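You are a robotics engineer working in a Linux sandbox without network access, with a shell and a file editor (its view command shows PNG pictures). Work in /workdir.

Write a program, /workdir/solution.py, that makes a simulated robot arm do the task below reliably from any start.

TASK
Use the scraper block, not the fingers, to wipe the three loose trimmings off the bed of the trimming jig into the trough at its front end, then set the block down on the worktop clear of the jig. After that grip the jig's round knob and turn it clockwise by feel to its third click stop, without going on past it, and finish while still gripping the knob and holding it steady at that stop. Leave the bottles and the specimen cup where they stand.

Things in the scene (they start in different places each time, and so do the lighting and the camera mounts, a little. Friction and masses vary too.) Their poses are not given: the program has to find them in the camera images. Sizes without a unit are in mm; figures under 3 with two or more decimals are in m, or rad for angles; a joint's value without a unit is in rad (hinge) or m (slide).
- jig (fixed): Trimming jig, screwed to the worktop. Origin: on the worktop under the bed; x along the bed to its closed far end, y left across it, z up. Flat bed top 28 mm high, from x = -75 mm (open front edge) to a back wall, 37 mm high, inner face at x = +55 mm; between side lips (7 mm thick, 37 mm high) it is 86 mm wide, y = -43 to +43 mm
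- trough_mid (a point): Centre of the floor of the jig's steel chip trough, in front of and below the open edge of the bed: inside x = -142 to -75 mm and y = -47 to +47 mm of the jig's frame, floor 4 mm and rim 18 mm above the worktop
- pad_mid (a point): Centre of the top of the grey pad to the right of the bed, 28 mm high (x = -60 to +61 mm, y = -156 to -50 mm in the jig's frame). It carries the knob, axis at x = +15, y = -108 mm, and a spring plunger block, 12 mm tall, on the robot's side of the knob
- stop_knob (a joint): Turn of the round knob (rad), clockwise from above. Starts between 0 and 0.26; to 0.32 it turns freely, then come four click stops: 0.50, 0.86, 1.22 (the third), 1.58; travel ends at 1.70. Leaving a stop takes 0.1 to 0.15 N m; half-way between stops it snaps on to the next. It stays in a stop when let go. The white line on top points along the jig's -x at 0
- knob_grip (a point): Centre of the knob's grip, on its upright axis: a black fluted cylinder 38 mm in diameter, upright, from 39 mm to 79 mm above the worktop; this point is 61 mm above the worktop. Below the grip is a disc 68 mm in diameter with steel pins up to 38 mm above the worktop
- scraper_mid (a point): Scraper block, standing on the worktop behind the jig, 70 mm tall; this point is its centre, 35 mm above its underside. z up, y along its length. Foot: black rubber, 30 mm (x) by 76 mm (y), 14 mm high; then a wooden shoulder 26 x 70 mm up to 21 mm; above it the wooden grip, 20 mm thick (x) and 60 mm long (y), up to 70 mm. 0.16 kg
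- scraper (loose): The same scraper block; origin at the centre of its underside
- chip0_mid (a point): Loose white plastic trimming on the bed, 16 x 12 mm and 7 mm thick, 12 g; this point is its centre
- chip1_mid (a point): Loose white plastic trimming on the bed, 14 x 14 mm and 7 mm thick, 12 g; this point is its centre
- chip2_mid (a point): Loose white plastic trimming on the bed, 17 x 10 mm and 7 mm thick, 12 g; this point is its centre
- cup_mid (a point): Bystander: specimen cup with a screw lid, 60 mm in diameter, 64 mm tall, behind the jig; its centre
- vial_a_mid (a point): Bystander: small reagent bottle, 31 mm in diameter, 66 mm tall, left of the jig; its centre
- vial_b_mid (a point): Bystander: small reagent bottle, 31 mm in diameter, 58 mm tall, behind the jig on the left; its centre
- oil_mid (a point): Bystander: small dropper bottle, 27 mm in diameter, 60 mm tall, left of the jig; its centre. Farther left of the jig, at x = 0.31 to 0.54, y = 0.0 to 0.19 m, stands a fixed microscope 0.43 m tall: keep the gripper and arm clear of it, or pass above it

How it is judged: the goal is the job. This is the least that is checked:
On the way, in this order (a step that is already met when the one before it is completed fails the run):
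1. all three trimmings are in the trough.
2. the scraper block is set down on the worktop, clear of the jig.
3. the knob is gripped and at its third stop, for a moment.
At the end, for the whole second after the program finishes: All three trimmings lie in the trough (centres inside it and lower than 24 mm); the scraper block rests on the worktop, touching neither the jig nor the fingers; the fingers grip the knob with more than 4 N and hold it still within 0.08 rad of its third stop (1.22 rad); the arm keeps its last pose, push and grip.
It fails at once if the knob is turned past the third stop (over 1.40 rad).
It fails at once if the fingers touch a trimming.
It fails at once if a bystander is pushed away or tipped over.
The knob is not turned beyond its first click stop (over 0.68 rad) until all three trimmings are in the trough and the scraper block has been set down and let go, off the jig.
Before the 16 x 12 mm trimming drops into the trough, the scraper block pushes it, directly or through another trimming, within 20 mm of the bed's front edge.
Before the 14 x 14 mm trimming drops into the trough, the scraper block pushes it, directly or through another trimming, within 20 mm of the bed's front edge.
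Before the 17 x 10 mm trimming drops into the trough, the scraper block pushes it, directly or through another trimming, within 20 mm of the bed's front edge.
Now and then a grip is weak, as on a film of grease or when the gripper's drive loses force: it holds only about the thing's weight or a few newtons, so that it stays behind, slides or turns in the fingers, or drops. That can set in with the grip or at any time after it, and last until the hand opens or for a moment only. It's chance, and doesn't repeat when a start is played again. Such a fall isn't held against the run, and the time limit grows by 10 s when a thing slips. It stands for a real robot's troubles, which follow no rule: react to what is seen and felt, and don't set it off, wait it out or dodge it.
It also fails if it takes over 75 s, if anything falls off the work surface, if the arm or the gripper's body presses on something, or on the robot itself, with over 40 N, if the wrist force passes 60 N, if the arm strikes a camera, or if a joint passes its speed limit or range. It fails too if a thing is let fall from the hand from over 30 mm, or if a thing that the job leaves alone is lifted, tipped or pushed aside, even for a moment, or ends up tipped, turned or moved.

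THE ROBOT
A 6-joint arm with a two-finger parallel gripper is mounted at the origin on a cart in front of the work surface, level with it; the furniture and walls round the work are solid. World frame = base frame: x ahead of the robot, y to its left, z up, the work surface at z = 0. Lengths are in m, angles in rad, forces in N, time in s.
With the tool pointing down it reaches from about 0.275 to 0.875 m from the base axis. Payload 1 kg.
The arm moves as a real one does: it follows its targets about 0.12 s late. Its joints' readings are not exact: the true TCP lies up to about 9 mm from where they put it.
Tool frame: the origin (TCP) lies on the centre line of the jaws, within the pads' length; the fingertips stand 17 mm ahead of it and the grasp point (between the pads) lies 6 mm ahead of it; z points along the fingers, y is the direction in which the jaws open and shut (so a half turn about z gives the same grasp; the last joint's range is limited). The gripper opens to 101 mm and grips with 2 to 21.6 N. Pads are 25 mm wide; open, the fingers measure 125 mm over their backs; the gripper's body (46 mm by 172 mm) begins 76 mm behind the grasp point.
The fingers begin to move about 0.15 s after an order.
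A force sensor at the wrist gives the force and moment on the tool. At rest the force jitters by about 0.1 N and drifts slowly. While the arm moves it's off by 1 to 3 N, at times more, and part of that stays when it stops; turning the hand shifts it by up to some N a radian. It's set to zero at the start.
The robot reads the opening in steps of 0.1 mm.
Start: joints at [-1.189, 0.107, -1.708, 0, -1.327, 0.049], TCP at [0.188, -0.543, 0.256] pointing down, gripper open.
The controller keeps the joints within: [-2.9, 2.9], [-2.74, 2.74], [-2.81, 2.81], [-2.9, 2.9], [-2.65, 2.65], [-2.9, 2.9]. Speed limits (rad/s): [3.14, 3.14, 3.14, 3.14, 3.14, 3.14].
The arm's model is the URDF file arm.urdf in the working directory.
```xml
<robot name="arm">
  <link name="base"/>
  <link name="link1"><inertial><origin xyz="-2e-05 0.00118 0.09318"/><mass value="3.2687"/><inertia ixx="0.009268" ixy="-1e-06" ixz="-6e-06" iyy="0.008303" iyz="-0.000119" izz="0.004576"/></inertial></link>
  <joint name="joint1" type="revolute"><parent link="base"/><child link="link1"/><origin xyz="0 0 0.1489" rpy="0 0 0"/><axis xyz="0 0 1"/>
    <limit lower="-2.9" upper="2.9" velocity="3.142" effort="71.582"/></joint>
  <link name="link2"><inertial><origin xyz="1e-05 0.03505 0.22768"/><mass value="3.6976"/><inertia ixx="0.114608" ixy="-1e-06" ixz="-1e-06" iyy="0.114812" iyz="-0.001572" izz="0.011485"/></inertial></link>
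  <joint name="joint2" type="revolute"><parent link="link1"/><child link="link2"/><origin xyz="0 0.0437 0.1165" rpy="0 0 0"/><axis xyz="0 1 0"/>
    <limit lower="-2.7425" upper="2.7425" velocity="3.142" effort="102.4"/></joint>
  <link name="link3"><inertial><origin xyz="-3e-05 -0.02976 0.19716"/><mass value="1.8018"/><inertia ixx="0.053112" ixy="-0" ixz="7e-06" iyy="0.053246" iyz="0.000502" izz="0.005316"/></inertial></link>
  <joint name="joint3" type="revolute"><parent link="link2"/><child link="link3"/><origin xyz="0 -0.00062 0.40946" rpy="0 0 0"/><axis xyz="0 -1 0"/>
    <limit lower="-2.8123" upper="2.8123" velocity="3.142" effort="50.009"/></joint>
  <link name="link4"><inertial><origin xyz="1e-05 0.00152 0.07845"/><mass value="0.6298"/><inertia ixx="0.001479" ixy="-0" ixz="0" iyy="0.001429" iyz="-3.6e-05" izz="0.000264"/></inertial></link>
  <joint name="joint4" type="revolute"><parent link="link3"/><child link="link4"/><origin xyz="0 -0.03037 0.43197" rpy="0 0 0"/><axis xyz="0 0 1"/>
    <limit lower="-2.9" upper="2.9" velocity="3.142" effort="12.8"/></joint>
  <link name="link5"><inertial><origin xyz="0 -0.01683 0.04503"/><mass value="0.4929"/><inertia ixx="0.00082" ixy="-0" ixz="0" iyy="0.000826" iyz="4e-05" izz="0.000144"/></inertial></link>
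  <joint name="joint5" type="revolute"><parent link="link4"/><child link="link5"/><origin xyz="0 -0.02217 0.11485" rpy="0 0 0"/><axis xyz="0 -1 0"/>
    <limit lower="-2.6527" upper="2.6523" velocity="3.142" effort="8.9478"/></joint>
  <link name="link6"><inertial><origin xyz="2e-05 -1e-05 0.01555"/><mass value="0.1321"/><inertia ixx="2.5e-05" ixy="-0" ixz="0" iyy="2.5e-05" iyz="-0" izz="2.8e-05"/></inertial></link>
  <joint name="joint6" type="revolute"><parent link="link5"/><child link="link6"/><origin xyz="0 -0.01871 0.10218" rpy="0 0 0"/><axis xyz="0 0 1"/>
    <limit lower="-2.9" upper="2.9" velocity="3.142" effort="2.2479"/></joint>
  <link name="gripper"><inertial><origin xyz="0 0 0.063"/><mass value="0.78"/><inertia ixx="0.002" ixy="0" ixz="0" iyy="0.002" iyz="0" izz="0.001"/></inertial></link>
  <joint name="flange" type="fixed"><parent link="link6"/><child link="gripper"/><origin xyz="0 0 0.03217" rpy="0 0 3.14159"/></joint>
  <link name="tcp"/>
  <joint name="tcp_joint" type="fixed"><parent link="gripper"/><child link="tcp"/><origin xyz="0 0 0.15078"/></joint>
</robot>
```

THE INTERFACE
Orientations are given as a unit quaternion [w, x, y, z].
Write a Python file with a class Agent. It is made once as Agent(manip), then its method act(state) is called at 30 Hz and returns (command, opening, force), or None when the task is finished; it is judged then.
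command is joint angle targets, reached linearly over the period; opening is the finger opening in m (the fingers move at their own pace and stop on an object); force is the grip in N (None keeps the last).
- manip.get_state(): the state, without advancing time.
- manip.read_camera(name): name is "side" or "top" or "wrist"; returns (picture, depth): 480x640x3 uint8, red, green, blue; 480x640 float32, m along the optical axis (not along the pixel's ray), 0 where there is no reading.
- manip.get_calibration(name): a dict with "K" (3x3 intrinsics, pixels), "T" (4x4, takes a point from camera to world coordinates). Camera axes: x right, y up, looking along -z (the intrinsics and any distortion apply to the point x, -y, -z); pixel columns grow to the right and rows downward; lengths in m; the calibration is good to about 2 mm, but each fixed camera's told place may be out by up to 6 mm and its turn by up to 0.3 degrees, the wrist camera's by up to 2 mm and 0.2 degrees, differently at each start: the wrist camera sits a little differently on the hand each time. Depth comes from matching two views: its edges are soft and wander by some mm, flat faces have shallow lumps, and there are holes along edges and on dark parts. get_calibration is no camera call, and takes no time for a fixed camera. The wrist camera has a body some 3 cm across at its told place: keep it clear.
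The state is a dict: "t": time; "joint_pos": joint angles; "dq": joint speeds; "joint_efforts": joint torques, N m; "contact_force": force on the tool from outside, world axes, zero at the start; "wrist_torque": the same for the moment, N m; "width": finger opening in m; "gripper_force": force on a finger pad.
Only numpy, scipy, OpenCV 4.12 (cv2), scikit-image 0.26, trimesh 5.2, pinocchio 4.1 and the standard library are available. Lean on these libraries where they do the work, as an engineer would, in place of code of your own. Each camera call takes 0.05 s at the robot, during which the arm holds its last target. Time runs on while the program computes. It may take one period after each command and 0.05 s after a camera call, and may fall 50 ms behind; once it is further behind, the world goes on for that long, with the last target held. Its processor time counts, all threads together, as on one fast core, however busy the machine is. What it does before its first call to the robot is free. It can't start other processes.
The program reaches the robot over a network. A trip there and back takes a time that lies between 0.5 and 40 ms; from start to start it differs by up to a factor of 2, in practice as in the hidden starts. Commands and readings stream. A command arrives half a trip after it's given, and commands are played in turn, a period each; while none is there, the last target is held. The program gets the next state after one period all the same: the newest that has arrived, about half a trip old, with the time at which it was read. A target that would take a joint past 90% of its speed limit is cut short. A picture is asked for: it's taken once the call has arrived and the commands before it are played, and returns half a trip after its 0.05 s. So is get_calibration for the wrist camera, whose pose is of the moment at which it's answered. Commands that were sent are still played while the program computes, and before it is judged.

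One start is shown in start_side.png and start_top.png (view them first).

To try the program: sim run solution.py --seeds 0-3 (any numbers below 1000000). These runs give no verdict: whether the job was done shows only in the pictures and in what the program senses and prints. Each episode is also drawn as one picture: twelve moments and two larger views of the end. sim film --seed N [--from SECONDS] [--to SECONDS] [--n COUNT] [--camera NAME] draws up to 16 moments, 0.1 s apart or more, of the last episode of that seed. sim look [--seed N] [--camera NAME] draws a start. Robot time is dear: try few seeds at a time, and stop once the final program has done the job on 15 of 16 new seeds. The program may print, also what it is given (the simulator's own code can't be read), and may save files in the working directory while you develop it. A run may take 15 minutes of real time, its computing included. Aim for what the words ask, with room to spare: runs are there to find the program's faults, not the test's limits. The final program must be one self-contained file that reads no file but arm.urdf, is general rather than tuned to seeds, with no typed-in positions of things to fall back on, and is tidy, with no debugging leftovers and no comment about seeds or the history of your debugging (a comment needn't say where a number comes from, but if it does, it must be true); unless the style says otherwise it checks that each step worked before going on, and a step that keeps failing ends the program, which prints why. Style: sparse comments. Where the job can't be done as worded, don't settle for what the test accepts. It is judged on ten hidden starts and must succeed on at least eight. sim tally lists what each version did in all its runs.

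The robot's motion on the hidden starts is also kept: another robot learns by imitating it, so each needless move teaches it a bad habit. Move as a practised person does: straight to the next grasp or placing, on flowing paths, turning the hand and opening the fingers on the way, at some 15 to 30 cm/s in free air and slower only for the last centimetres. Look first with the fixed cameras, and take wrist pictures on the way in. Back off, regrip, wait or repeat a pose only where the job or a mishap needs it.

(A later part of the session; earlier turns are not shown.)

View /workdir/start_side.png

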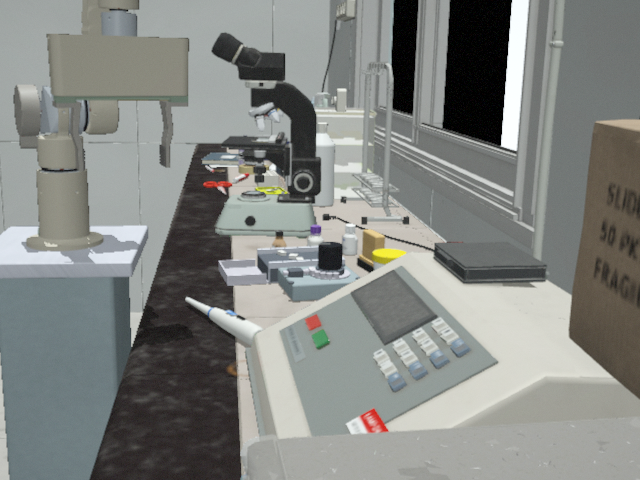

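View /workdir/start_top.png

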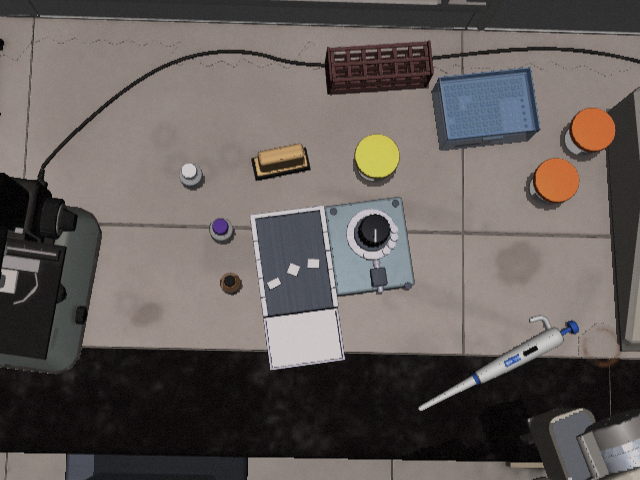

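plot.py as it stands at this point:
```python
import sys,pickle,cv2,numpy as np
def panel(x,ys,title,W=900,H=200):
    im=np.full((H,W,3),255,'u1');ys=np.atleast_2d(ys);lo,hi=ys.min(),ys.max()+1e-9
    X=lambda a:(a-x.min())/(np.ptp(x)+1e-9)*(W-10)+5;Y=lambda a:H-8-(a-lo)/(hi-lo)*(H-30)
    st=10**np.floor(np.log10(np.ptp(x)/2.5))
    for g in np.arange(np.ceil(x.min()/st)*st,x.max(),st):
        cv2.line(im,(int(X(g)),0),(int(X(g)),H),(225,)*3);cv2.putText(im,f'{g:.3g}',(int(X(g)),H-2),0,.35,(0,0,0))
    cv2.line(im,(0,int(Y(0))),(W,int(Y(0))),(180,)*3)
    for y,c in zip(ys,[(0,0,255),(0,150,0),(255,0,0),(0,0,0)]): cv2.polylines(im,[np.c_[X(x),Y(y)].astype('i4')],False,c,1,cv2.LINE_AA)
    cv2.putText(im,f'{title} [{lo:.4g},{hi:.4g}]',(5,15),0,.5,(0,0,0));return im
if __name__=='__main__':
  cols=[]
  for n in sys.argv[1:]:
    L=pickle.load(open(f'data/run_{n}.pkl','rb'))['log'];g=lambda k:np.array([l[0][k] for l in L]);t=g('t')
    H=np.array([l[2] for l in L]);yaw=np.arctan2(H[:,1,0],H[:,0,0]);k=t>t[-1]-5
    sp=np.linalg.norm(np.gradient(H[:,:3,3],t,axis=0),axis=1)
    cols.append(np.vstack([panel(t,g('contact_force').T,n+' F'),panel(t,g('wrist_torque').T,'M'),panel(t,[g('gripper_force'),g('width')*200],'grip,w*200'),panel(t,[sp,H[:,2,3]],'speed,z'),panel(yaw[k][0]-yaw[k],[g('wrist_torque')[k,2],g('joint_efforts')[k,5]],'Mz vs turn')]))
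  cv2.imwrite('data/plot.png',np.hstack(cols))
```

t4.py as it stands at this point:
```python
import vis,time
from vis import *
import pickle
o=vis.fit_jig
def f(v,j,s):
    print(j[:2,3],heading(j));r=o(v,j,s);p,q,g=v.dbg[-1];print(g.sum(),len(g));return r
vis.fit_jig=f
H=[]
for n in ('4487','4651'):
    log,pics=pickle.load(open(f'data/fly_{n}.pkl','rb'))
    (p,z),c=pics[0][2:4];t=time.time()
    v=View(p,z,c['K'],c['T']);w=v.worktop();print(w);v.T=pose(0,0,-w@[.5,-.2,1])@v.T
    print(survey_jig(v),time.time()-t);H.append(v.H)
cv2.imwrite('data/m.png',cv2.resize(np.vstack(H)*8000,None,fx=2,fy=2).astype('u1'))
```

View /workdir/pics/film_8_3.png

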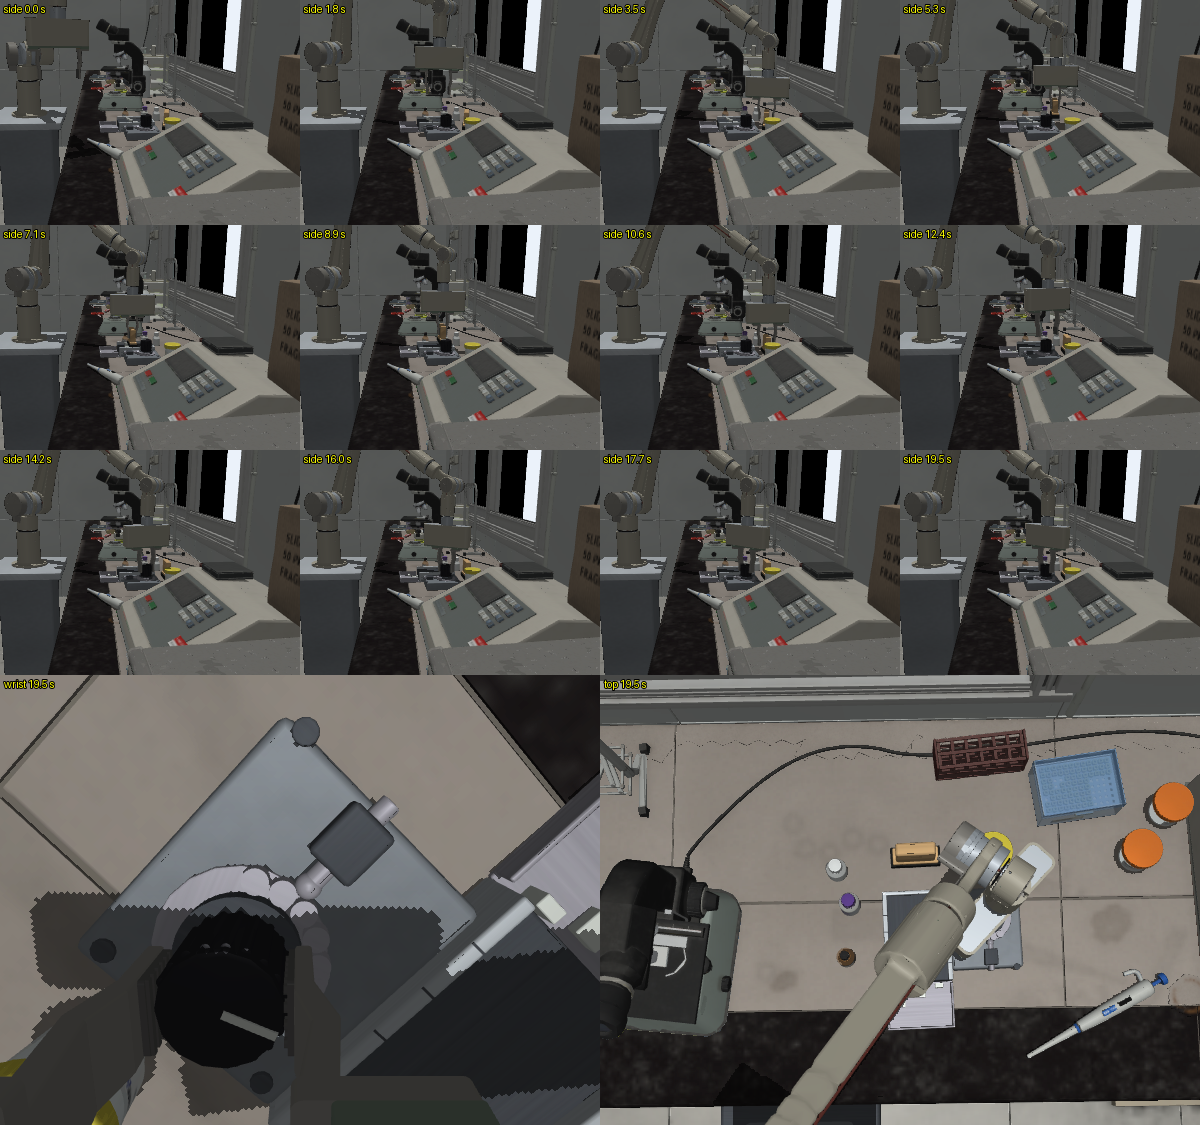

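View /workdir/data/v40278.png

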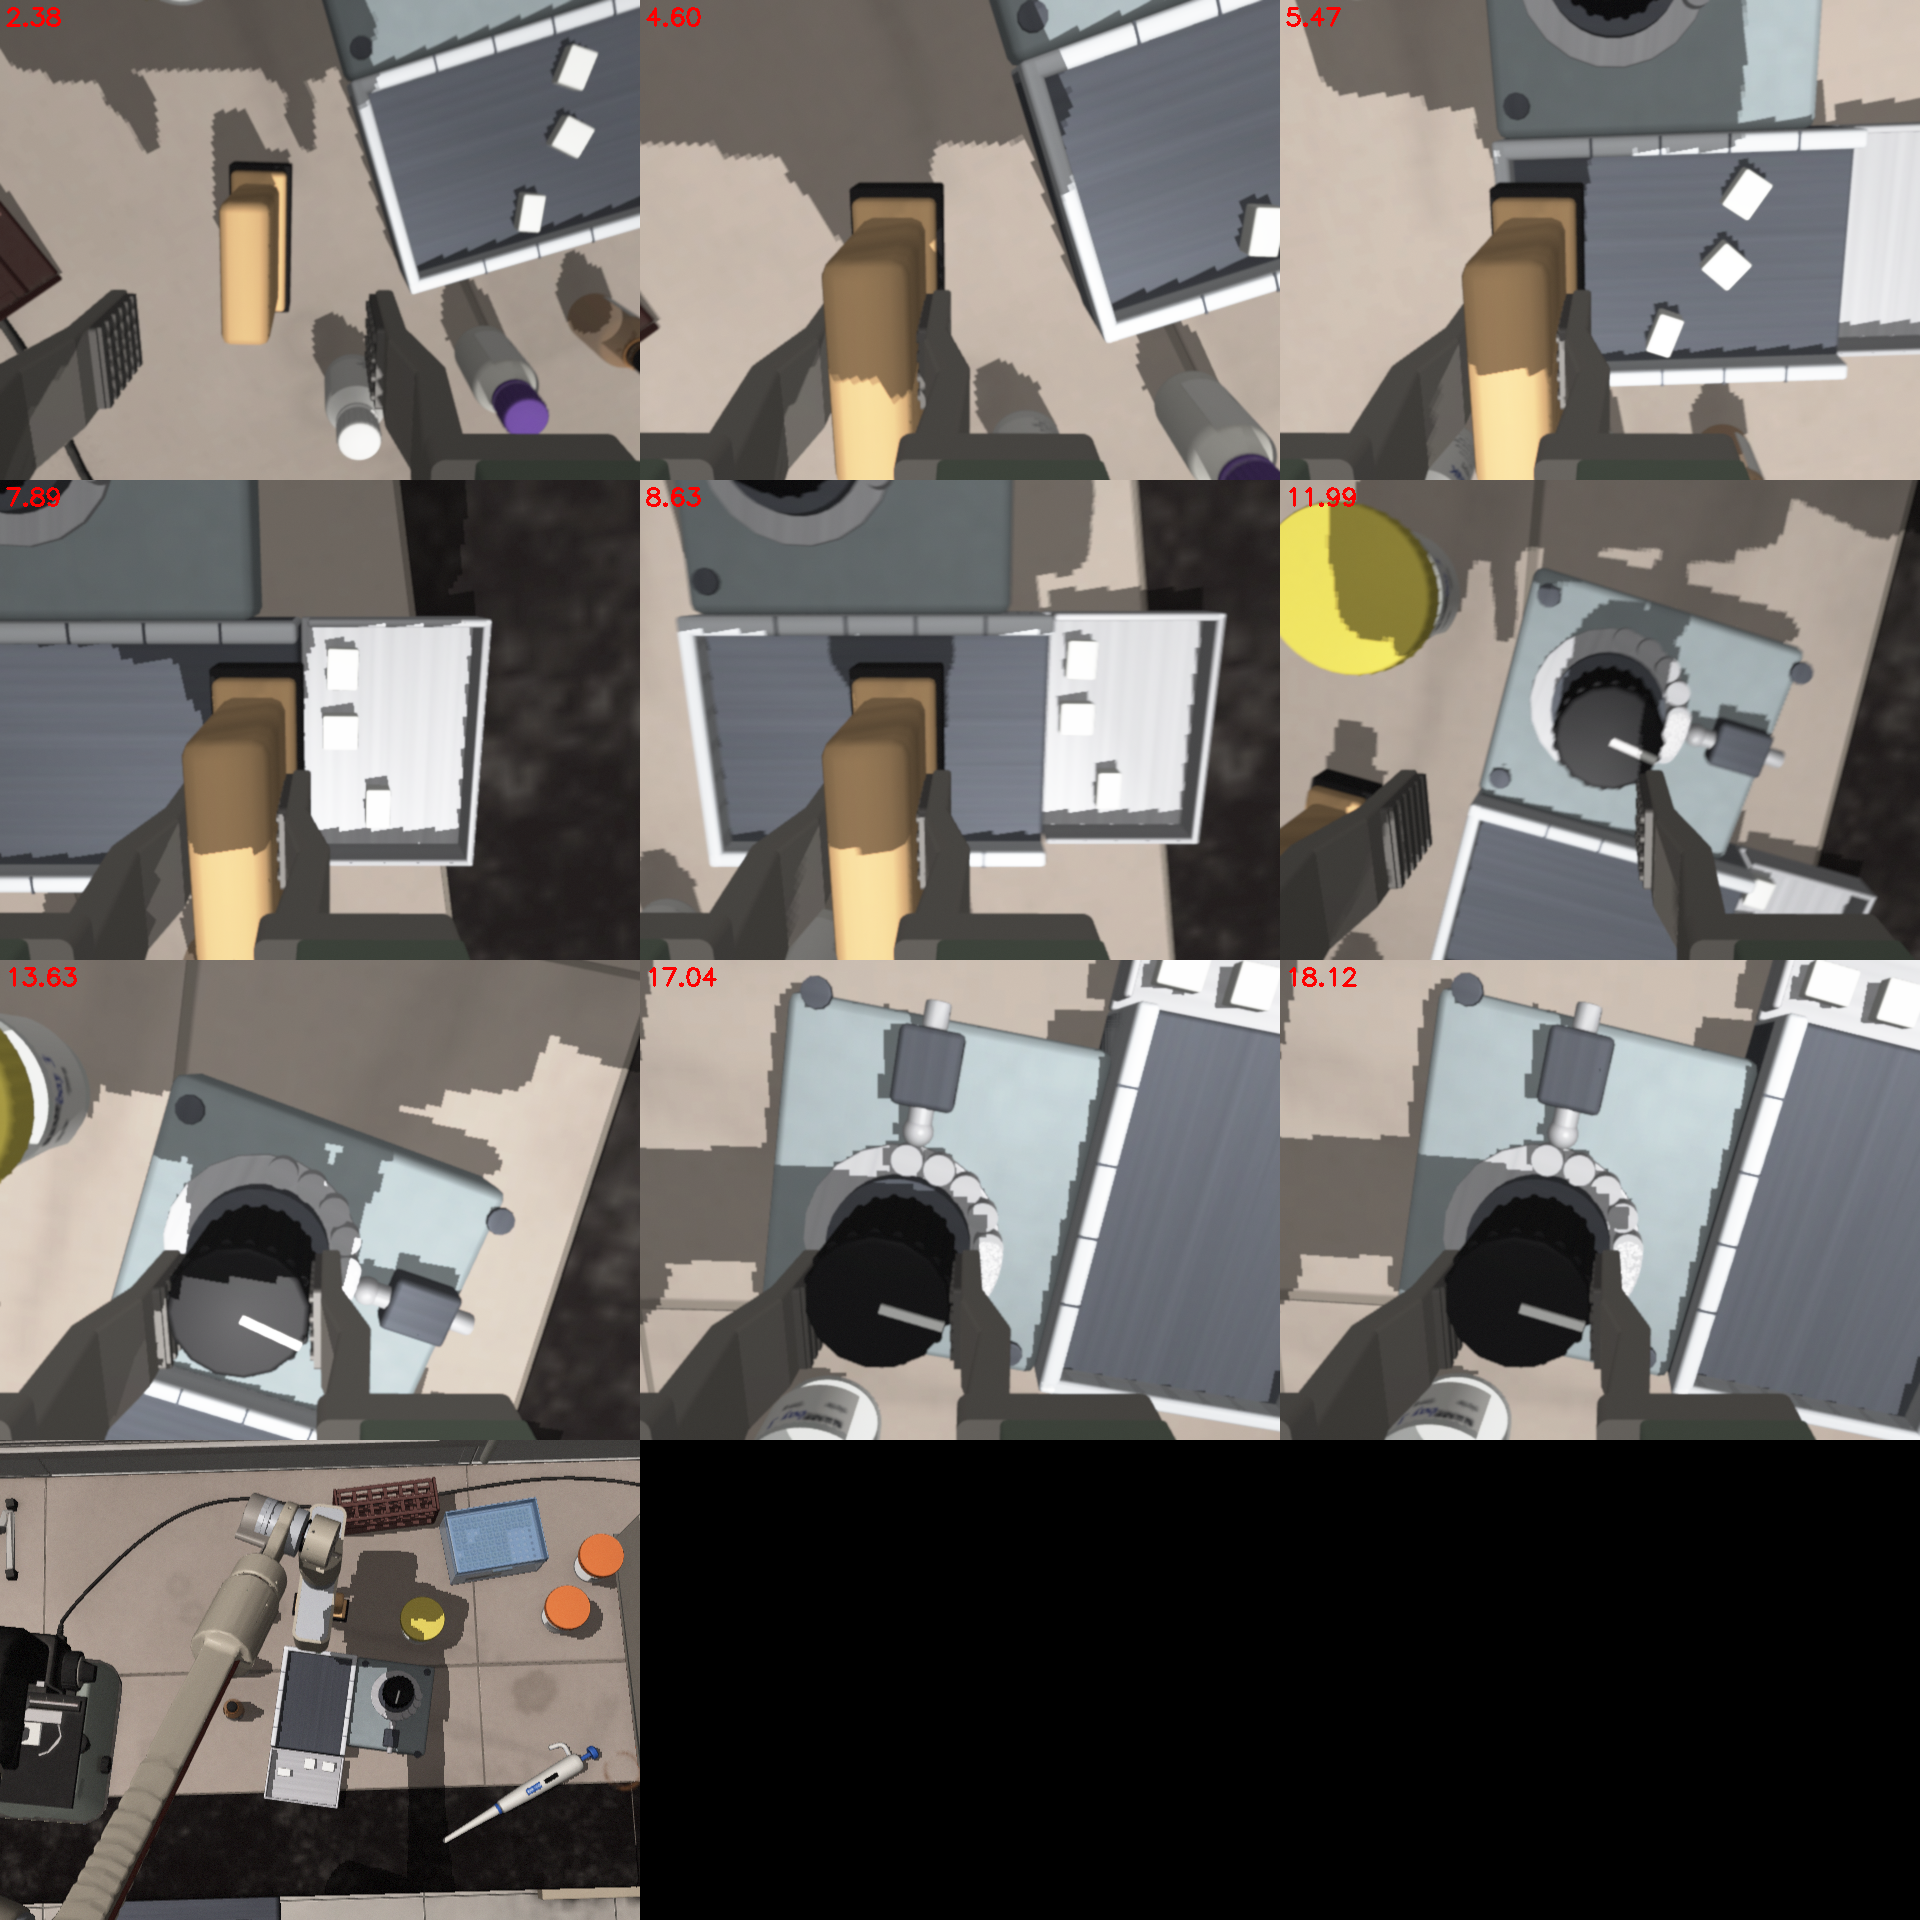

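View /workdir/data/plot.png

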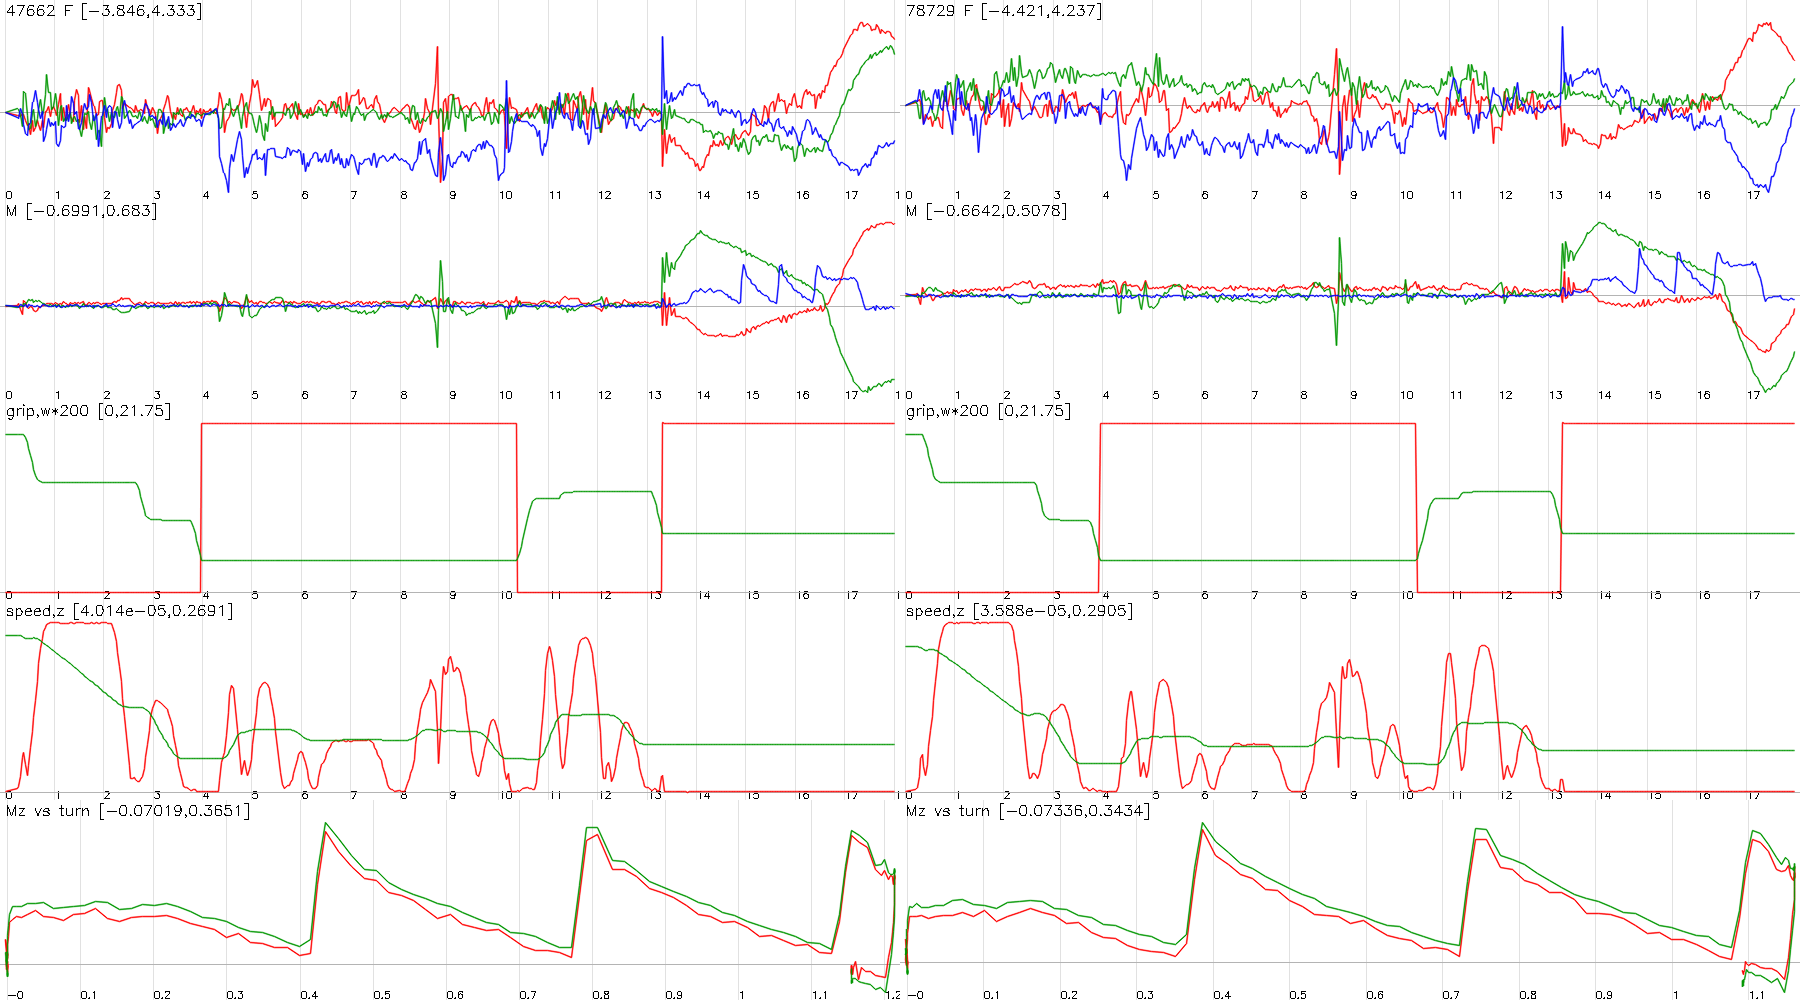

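```bash
cd /workdir; cat > t5.py <<'E'
exec(open('vis.py').read()+open('act0.py').read())
import pickle,time
np.set_printoptions(precision=2,suppress=True,linewidth=160)
f6=lambda T:np.r_[T[:3,3]*1000,np.degrees(pin.log3(T[:3,:3]))]
def knob2(view,jig):
    grid = np.mgrid[-50:51, -50:51].transpose(1, 2, 0) * 0.0005
    top = np.log(view.sample(view.light, apply(jig @ pose(*KNOB_XY, KNOB_TOP), np.dstack([grid, np.zeros((101, 101))]))))
    ridge=cv2.morphologyEx(np.nan_to_num(top),cv2.MORPH_TOPHAT,cv2.getStructuringElement(cv2.MORPH_ELLIPSE,(13,13)))
    r=np.linalg.norm(grid,axis=2)
    ridge[r>.0165]=0
    n,lab,st,_=cv2.connectedComponentsWithStats((ridge>max(.25,.5*np.percentile(ridge[r<.012],98))).astype('u1'))
    if n<2:return None,ridge
    m=lab==1+st[1:,4].argmax()
    spread, axes = np.linalg.eigh(np.cov(grid[m].T));mid=grid[m].mean(0)
    d = axes[:, 1] * np.sign(axes[:, 1] @ mid)
    return (round(np.arctan2(d[1], -d[0]),3),np.sqrt(spread)*1e3,mid@d*1e3,mid@[-d[1],d[0]]*1e3),ridge
rows=[];rr=[]
for n in ('40278','47662','78729','71905'):
    d=pickle.load(open(f'data/run_{n}.pkl','rb'));V=[]
    for w in d['views']:
        v=View(w['rgb'],w['depth'],w['K'],w['T']);v.__dict__.update(w);V.append(v)
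    j=survey_jig(V[0]);z0=V[1].worktop(j)@[*V[1].hand[:2,3],1];J=fit_jig(V[1],pose(0,0,z0)@j,.025)
    print(n,f6(J),'tilt',d['vars']['tilt']*1e3)
    for v in V[2:5]:
        S=v.hand@pose(0,0,-.045);Q=wood_points(v,S[:3,3],.06,8)
        S,a,b=fit_scraper(v,S,Q[::max(1,len(Q)//60)],list(range(6)))
        J2=fit_jig(v,J,0)
        print('  inhand',f6(np.linalg.inv(v.hand)@S),round(a,2),round(b*1e3,2),'jig',None if J2 is None else f6(np.linalg.inv(J)@J2)[[0,1,5]])
    row=[]
    for v in (V[3],V[4]):
        p=local(J,v.points(1));im=cv2.applyColorMap(np.nan_to_num(np.clip(p[...,2]/.04*255,0,255)).astype('u1'),cv2.COLORMAP_TURBO);row.append(im[80:420,200:])
    rows.append(np.vstack(row));r=[]
    for v in [V[0]]+V[6:]:
        a,ri=knob2(v,J if v is not V[0] else j);print('  knob',a);r.append(ri)
    rr.append(np.hstack(r))
    L=d['log']
    for l in L[-140::12]: print('     ',round(l[0]['t'],2),(l[2][:3,3]-l[1][:3])*1e3,l[0]['contact_force'],(l[1][:3]-L[-150][1][:3])*1e3,l[0]['width'])
A=np.hstack(rows);B=cv2.resize(np.clip(np.vstack(rr)*200,0,255).astype('u1'),None,fx=1.5,fy=1.5);C=np.zeros((B.shape[0],A.shape[1],3),'u1');C[:,:B.shape[1]]=B[...,None]
cv2.imwrite('data/m.png',np.vstack([A,C]))
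E
python t5.py
```

View /workdir/data/m.png

```text
40278 [ 465.11 -256.98    4.25    0.     -0.    -10.01] tilt [5.51 6.45 0.  ]
  inhand [  4.71  -0.75 -45.46   0.08  -2.28  -7.4 ] 0.55 0.45 jig [-0.33 -1.3   0.15]
  inhand [  4.3   -1.02 -45.51  -0.6   -1.84  -7.25] 0.53 0.57 jig None
  inhand [  4.6   -0.84 -45.35  -0.41  -1.95  -7.23] 0.54 0.43 jig None
  knob (np.float64(0.136), array([1.14, 4.63]), np.float64(8.224929985655804), np.float64(0.19169852404076076))
  knob (np.float64(0.13), array([1.06, 3.65]), np.float64(9.695762442781884), np.float64(2.6099991237429068))
  knob (np.float64(0.14), array([0.92, 3.92]), np.float64(9.472076665861353), np.float64(2.1486533173885123))
  knob (np.float64(1.701), array([1.  , 4.97]), np.float64(4.340771415358248), np.float64(-2.397684874148356))
  knob (np.float64(1.652), array([1.  , 4.95]), np.float64(4.571455684406742), np.float64(-2.160773990004846))
      13.3 [ 0.16 -0.12  0.19] [-0.22  0.09  0.05] [-0.02  0.03  0.02] 0.047369
      13.78 [-2.48 -0.63 -0.39] [-4.77 -0.32  3.36] [-0.72 -0.04  0.45] 0.037572
      14.18 [-1.34 -0.47 -0.91] [-4.12 -1.16  2.19] [-1.61 -0.15  1.  ] 0.037572
      14.57 [ 0.33 -0.18 -1.08] [-2.75 -1.6   0.41] [-2.21 -0.41  1.19] 0.037572
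      14.97 [ 1.72 -0.12 -1.04] [-1.39 -3.14 -0.75] [-2.52 -0.78  1.17] 0.037572
      15.38 [ 2.83 -0.17 -0.85] [-0.08 -2.95 -1.65] [-2.63 -1.3   0.95] 0.037572
      15.78 [ 3.61 -0.39 -0.6 ] [ 0.89 -3.46 -2.07] [-2.55 -1.96  0.65] 0.037572
      16.18 [ 4.09 -0.83 -0.23] [ 0.21 -3.89 -2.36] [-2.49 -2.63  0.3 ] 0.037572
      16.57 [ 6.23 -1.14  0.09] [ 2.13 -3.12 -3.42] [-2.35 -3.28 -0.13] 0.037572
      16.98 [ 6.53 -0.88  0.82] [ 3.3  -3.12 -3.83] [-1.78 -3.84 -0.85] 0.037572
      17.45 [ 6.04 -0.51  1.33] [ 3.56 -2.1  -3.02] [-1.21 -4.26 -1.39] 0.037572
      17.85 [ 5.38 -0.03  1.65] [ 3.82 -1.01 -1.68] [-0.57 -4.49 -1.74] 0.037572
47662 [ 452.76 -264.03    7.      0.      0.      1.34] tilt [6.11 9.31 0.  ]
  inhand [  5.17  -0.03 -46.28  -0.11  -2.09  -7.86] 0.51 0.42 jig [ 0.72 -0.12 -0.15]
  inhand [  4.86  -0.2  -46.42  -0.68  -1.63  -7.79] 0.49 0.41 jig None
  inhand [  5.51   0.53 -46.25   0.49  -2.47  -7.75] 0.52 0.55 jig None
  knob (np.float64(0.073), array([1.08, 4.67]), np.float64(7.765417545266566), np.float64(0.06912701031871311))
  knob (np.float64(0.083), array([0.98, 4.24]), np.float64(9.102542819360979), np.float64(0.21353944311378797))
  knob (np.float64(0.091), array([1.  , 4.24]), np.float64(8.984174949672648), np.float64(0.8271660750323578))
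  knob (np.float64(1.284), array([1.  , 4.95]), np.float64(7.860682471893044), np.float64(0.40942137995387434))
  knob (np.float64(1.231), array([0.99, 4.9 ]), np.float64(7.76363865881761), np.float64(0.48111803413285426))
      13.25 [ 0.2  -0.08  0.18] [-0.04  0.07 -0.43] [-0.06 -0.03  0.03] 0.046157000000000004
      13.72 [-1.01 -0.57 -0.07] [-1.85 -0.3   0.82] [-0.4  -0.13  0.31] 0.037572
      14.12 [-0.48 -0.41 -0.42] [-2.62 -0.6   0.83] [-0.9  -0.27  0.65] 0.037572
      14.52 [ 0.09 -0.1  -0.59] [-1.62 -1.04  0.18] [-1.29 -0.51  0.84] 0.037572
      14.92 [ 0.58  0.23 -0.69] [-1.06 -1.71 -0.64] [-1.6  -0.84  0.94] 0.037572
      15.32 [ 0.97  0.54 -0.73] [-0.55 -1.31 -0.58] [-1.79 -1.17  1.  ] 0.037572
      15.72 [ 1.18  0.76 -0.77] [ 0.59 -1.85 -0.77] [-1.81 -1.46  1.02] 0.037572
      16.12 [ 1.38  1.06 -0.67] [ 0.16 -1.55 -1.15] [-1.82 -1.84  0.95] 0.037572
      16.52 [ 1.44  1.29 -0.66] [ 0.63 -1.85 -1.06] [-1.76 -2.23  0.92] 0.037572
      16.92 [ 1.2   1.44 -0.41] [ 2.65  0.13 -2.4 ] [-1.5  -2.45  0.7 ] 0.037572
      17.38 [ 0.56  1.18 -0.04] [ 4.12  2.28 -2.6 ] [-0.89 -2.24  0.32] 0.037572
      17.78 [-0.11  0.78  0.21] [ 3.87  3.02 -1.7 ] [-0.24 -1.81  0.06] 0.037572
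78729 [ 504.16 -246.46    2.64    0.     -0.    -10.  ] tilt [5.19 8.98 0.  ]
  inhand [  5.48   0.25 -45.03   0.39  -2.29  -7.95] 0.53 0.48 jig [ 0.49 -0.15  0.04]
  inhand [  5.13   0.05 -45.14   0.12  -1.87  -7.98] 0.51 0.55 jig None
  inhand [  5.22  -0.45 -45.02  -0.3   -2.02  -7.84] 0.54 0.49 jig None
  knob (np.float64(0.128), array([1.09, 4.76]), np.float64(7.972313685553557), np.float64(-0.0772169153750792))
  knob (np.float64(0.116), array([0.94, 4.17]), np.float64(8.55943381849129), np.float64(-0.10625796519096882))
  knob (np.float64(0.133), array([0.98, 4.41]), np.float64(8.66540356749444), np.float64(-0.12396741425564202))
  knob (np.float64(1.287), array([0.96, 4.92]), np.float64(7.722998990165555), np.float64(-0.8668212558009103))
  knob (np.float64(1.222), array([0.95, 4.92]), np.float64(7.705024529761376), np.float64(-0.7968352626643652))
      13.22 [ 0.18 -0.05  0.14] [-0.1   0.58 -0.12] [-0.02 -0.02  0.06] 0.046157000000000004
      13.68 [-0.94 -0.31 -0.12] [-1.67  0.68  1.49] [-0.28  0.    0.38] 0.037572
      14.08 [-0.53 -0.29 -0.49] [-1.5   0.73  1.11] [-0.63 -0.01  0.75] 0.037572
      14.48 [-0.03 -0.17 -0.66] [-1.13 -0.13  1.  ] [-0.91 -0.1   0.95] 0.037572
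      14.88 [ 0.38 -0.14 -0.74] [-0.49  0.31 -0.69] [-1.09 -0.19  1.05] 0.037572
      15.28 [ 0.74 -0.11 -0.73] [-0.31 -0.08 -0.16] [-1.19 -0.26  1.04] 0.037572
      15.68 [ 0.99 -0.18 -0.73] [-0.14  0.24 -0.43] [-1.23 -0.33  1.03] 0.037572
      16.08 [ 1.24 -0.23 -0.64] [-0.18  0.18 -0.84] [-1.26 -0.41  0.96] 0.037572
      16.48 [ 1.33 -0.39 -0.56] [ 0.29  0.57 -0.55] [-1.22 -0.44  0.87] 0.037572
      16.88 [ 1.04 -0.29 -0.22] [ 2.42 -0.33 -2.92] [-0.92 -0.58  0.56] 0.037572
      17.35 [ 0.36 -0.    0.41] [ 4.16 -0.86 -4.21] [-0.28 -0.83 -0.07] 0.037572
      17.75 [-0.31  0.16  0.91] [ 3.16  0.33 -2.02] [ 0.39 -0.98 -0.59] 0.037572
71905 [ 495.4  -227.69    3.47    0.     -0.     -5.56] tilt [5.42 8.36 0.  ]
  inhand [  5.     0.93 -45.16   0.38  -2.3   -8.09] 0.54 0.53 jig [ 0.46 -0.04  0.07]
  inhand [  4.88   0.12 -45.41  -0.24  -2.17  -7.97] 0.53 0.46 jig None
  inhand [  4.99   0.21 -45.42  -0.    -2.38  -7.95] 0.52 0.38 jig None
  knob (np.float64(0.204), array([1.09, 4.61]), np.float64(8.470930177831367), np.float64(-0.7668616586489839))
  knob (np.float64(0.207), array([0.94, 4.65]), np.float64(8.587223204150774), np.float64(0.17780224103401746))
  knob (np.float64(0.206), array([0.97, 4.7 ]), np.float64(8.327008926709556), np.float64(0.07631640716910247))
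  knob (np.float64(1.288), array([0.97, 4.84]), np.float64(8.083713349951804), np.float64(-0.8489896430948414))
  knob (np.float64(1.218), array([0.97, 4.82]), np.float64(8.044815155019542), np.float64(-0.8281146133994065))
      13.23 [ 0.14 -0.05  0.15] [-0.04  0.16 -0.42] [ 0.02 -0.02  0.06] 0.046157000000000004
      13.7 [ 0.05 -0.21  0.19] [-0.04  0.21  0.11] [-0.02 -0.05  0.2 ] 0.037572
      14.1 [ 0.1  -0.19 -0.01] [-0.37  0.56  0.4 ] [-0.04 -0.07  0.41] 0.037572
      14.5 [ 0.17 -0.14 -0.19] [0.48 0.11 0.37] [ 0.02 -0.08  0.59] 0.037572
      14.9 [ 0.14 -0.14 -0.34] [ 1.   -0.1  -0.43] [ 0.16 -0.11  0.75] 0.037572
      15.3 [ 0.07 -0.14 -0.44] [ 1.25 -0.34 -0.57] [ 0.36 -0.12  0.85] 0.037572
      15.7 [-0.11 -0.13 -0.48] [ 1.97 -0.48 -0.78] [ 0.67 -0.19  0.89] 0.037572
      16.1 [-0.31 -0.11 -0.6 ] [ 2.05 -0.28  0.47] [ 1.   -0.3   1.01] 0.037572
      16.5 [-0.6  -0.11 -0.7 ] [ 2.24 -0.3  -0.03] [ 1.38 -0.4   1.12] 0.037572
      16.9 [-0.85 -0.03 -0.69] [ 1.28 -0.54 -1.04] [ 1.69 -0.5   1.11] 0.037572
      17.37 [-0.96  0.18 -0.54] [ 0.24 -0.84 -1.56] [ 1.82 -0.68  0.97] 0.037572
      17.77 [-0.91  0.37 -0.3 ] [-0.68 -0.41 -2.01] [ 1.77 -0.85  0.74] 0.037572
```

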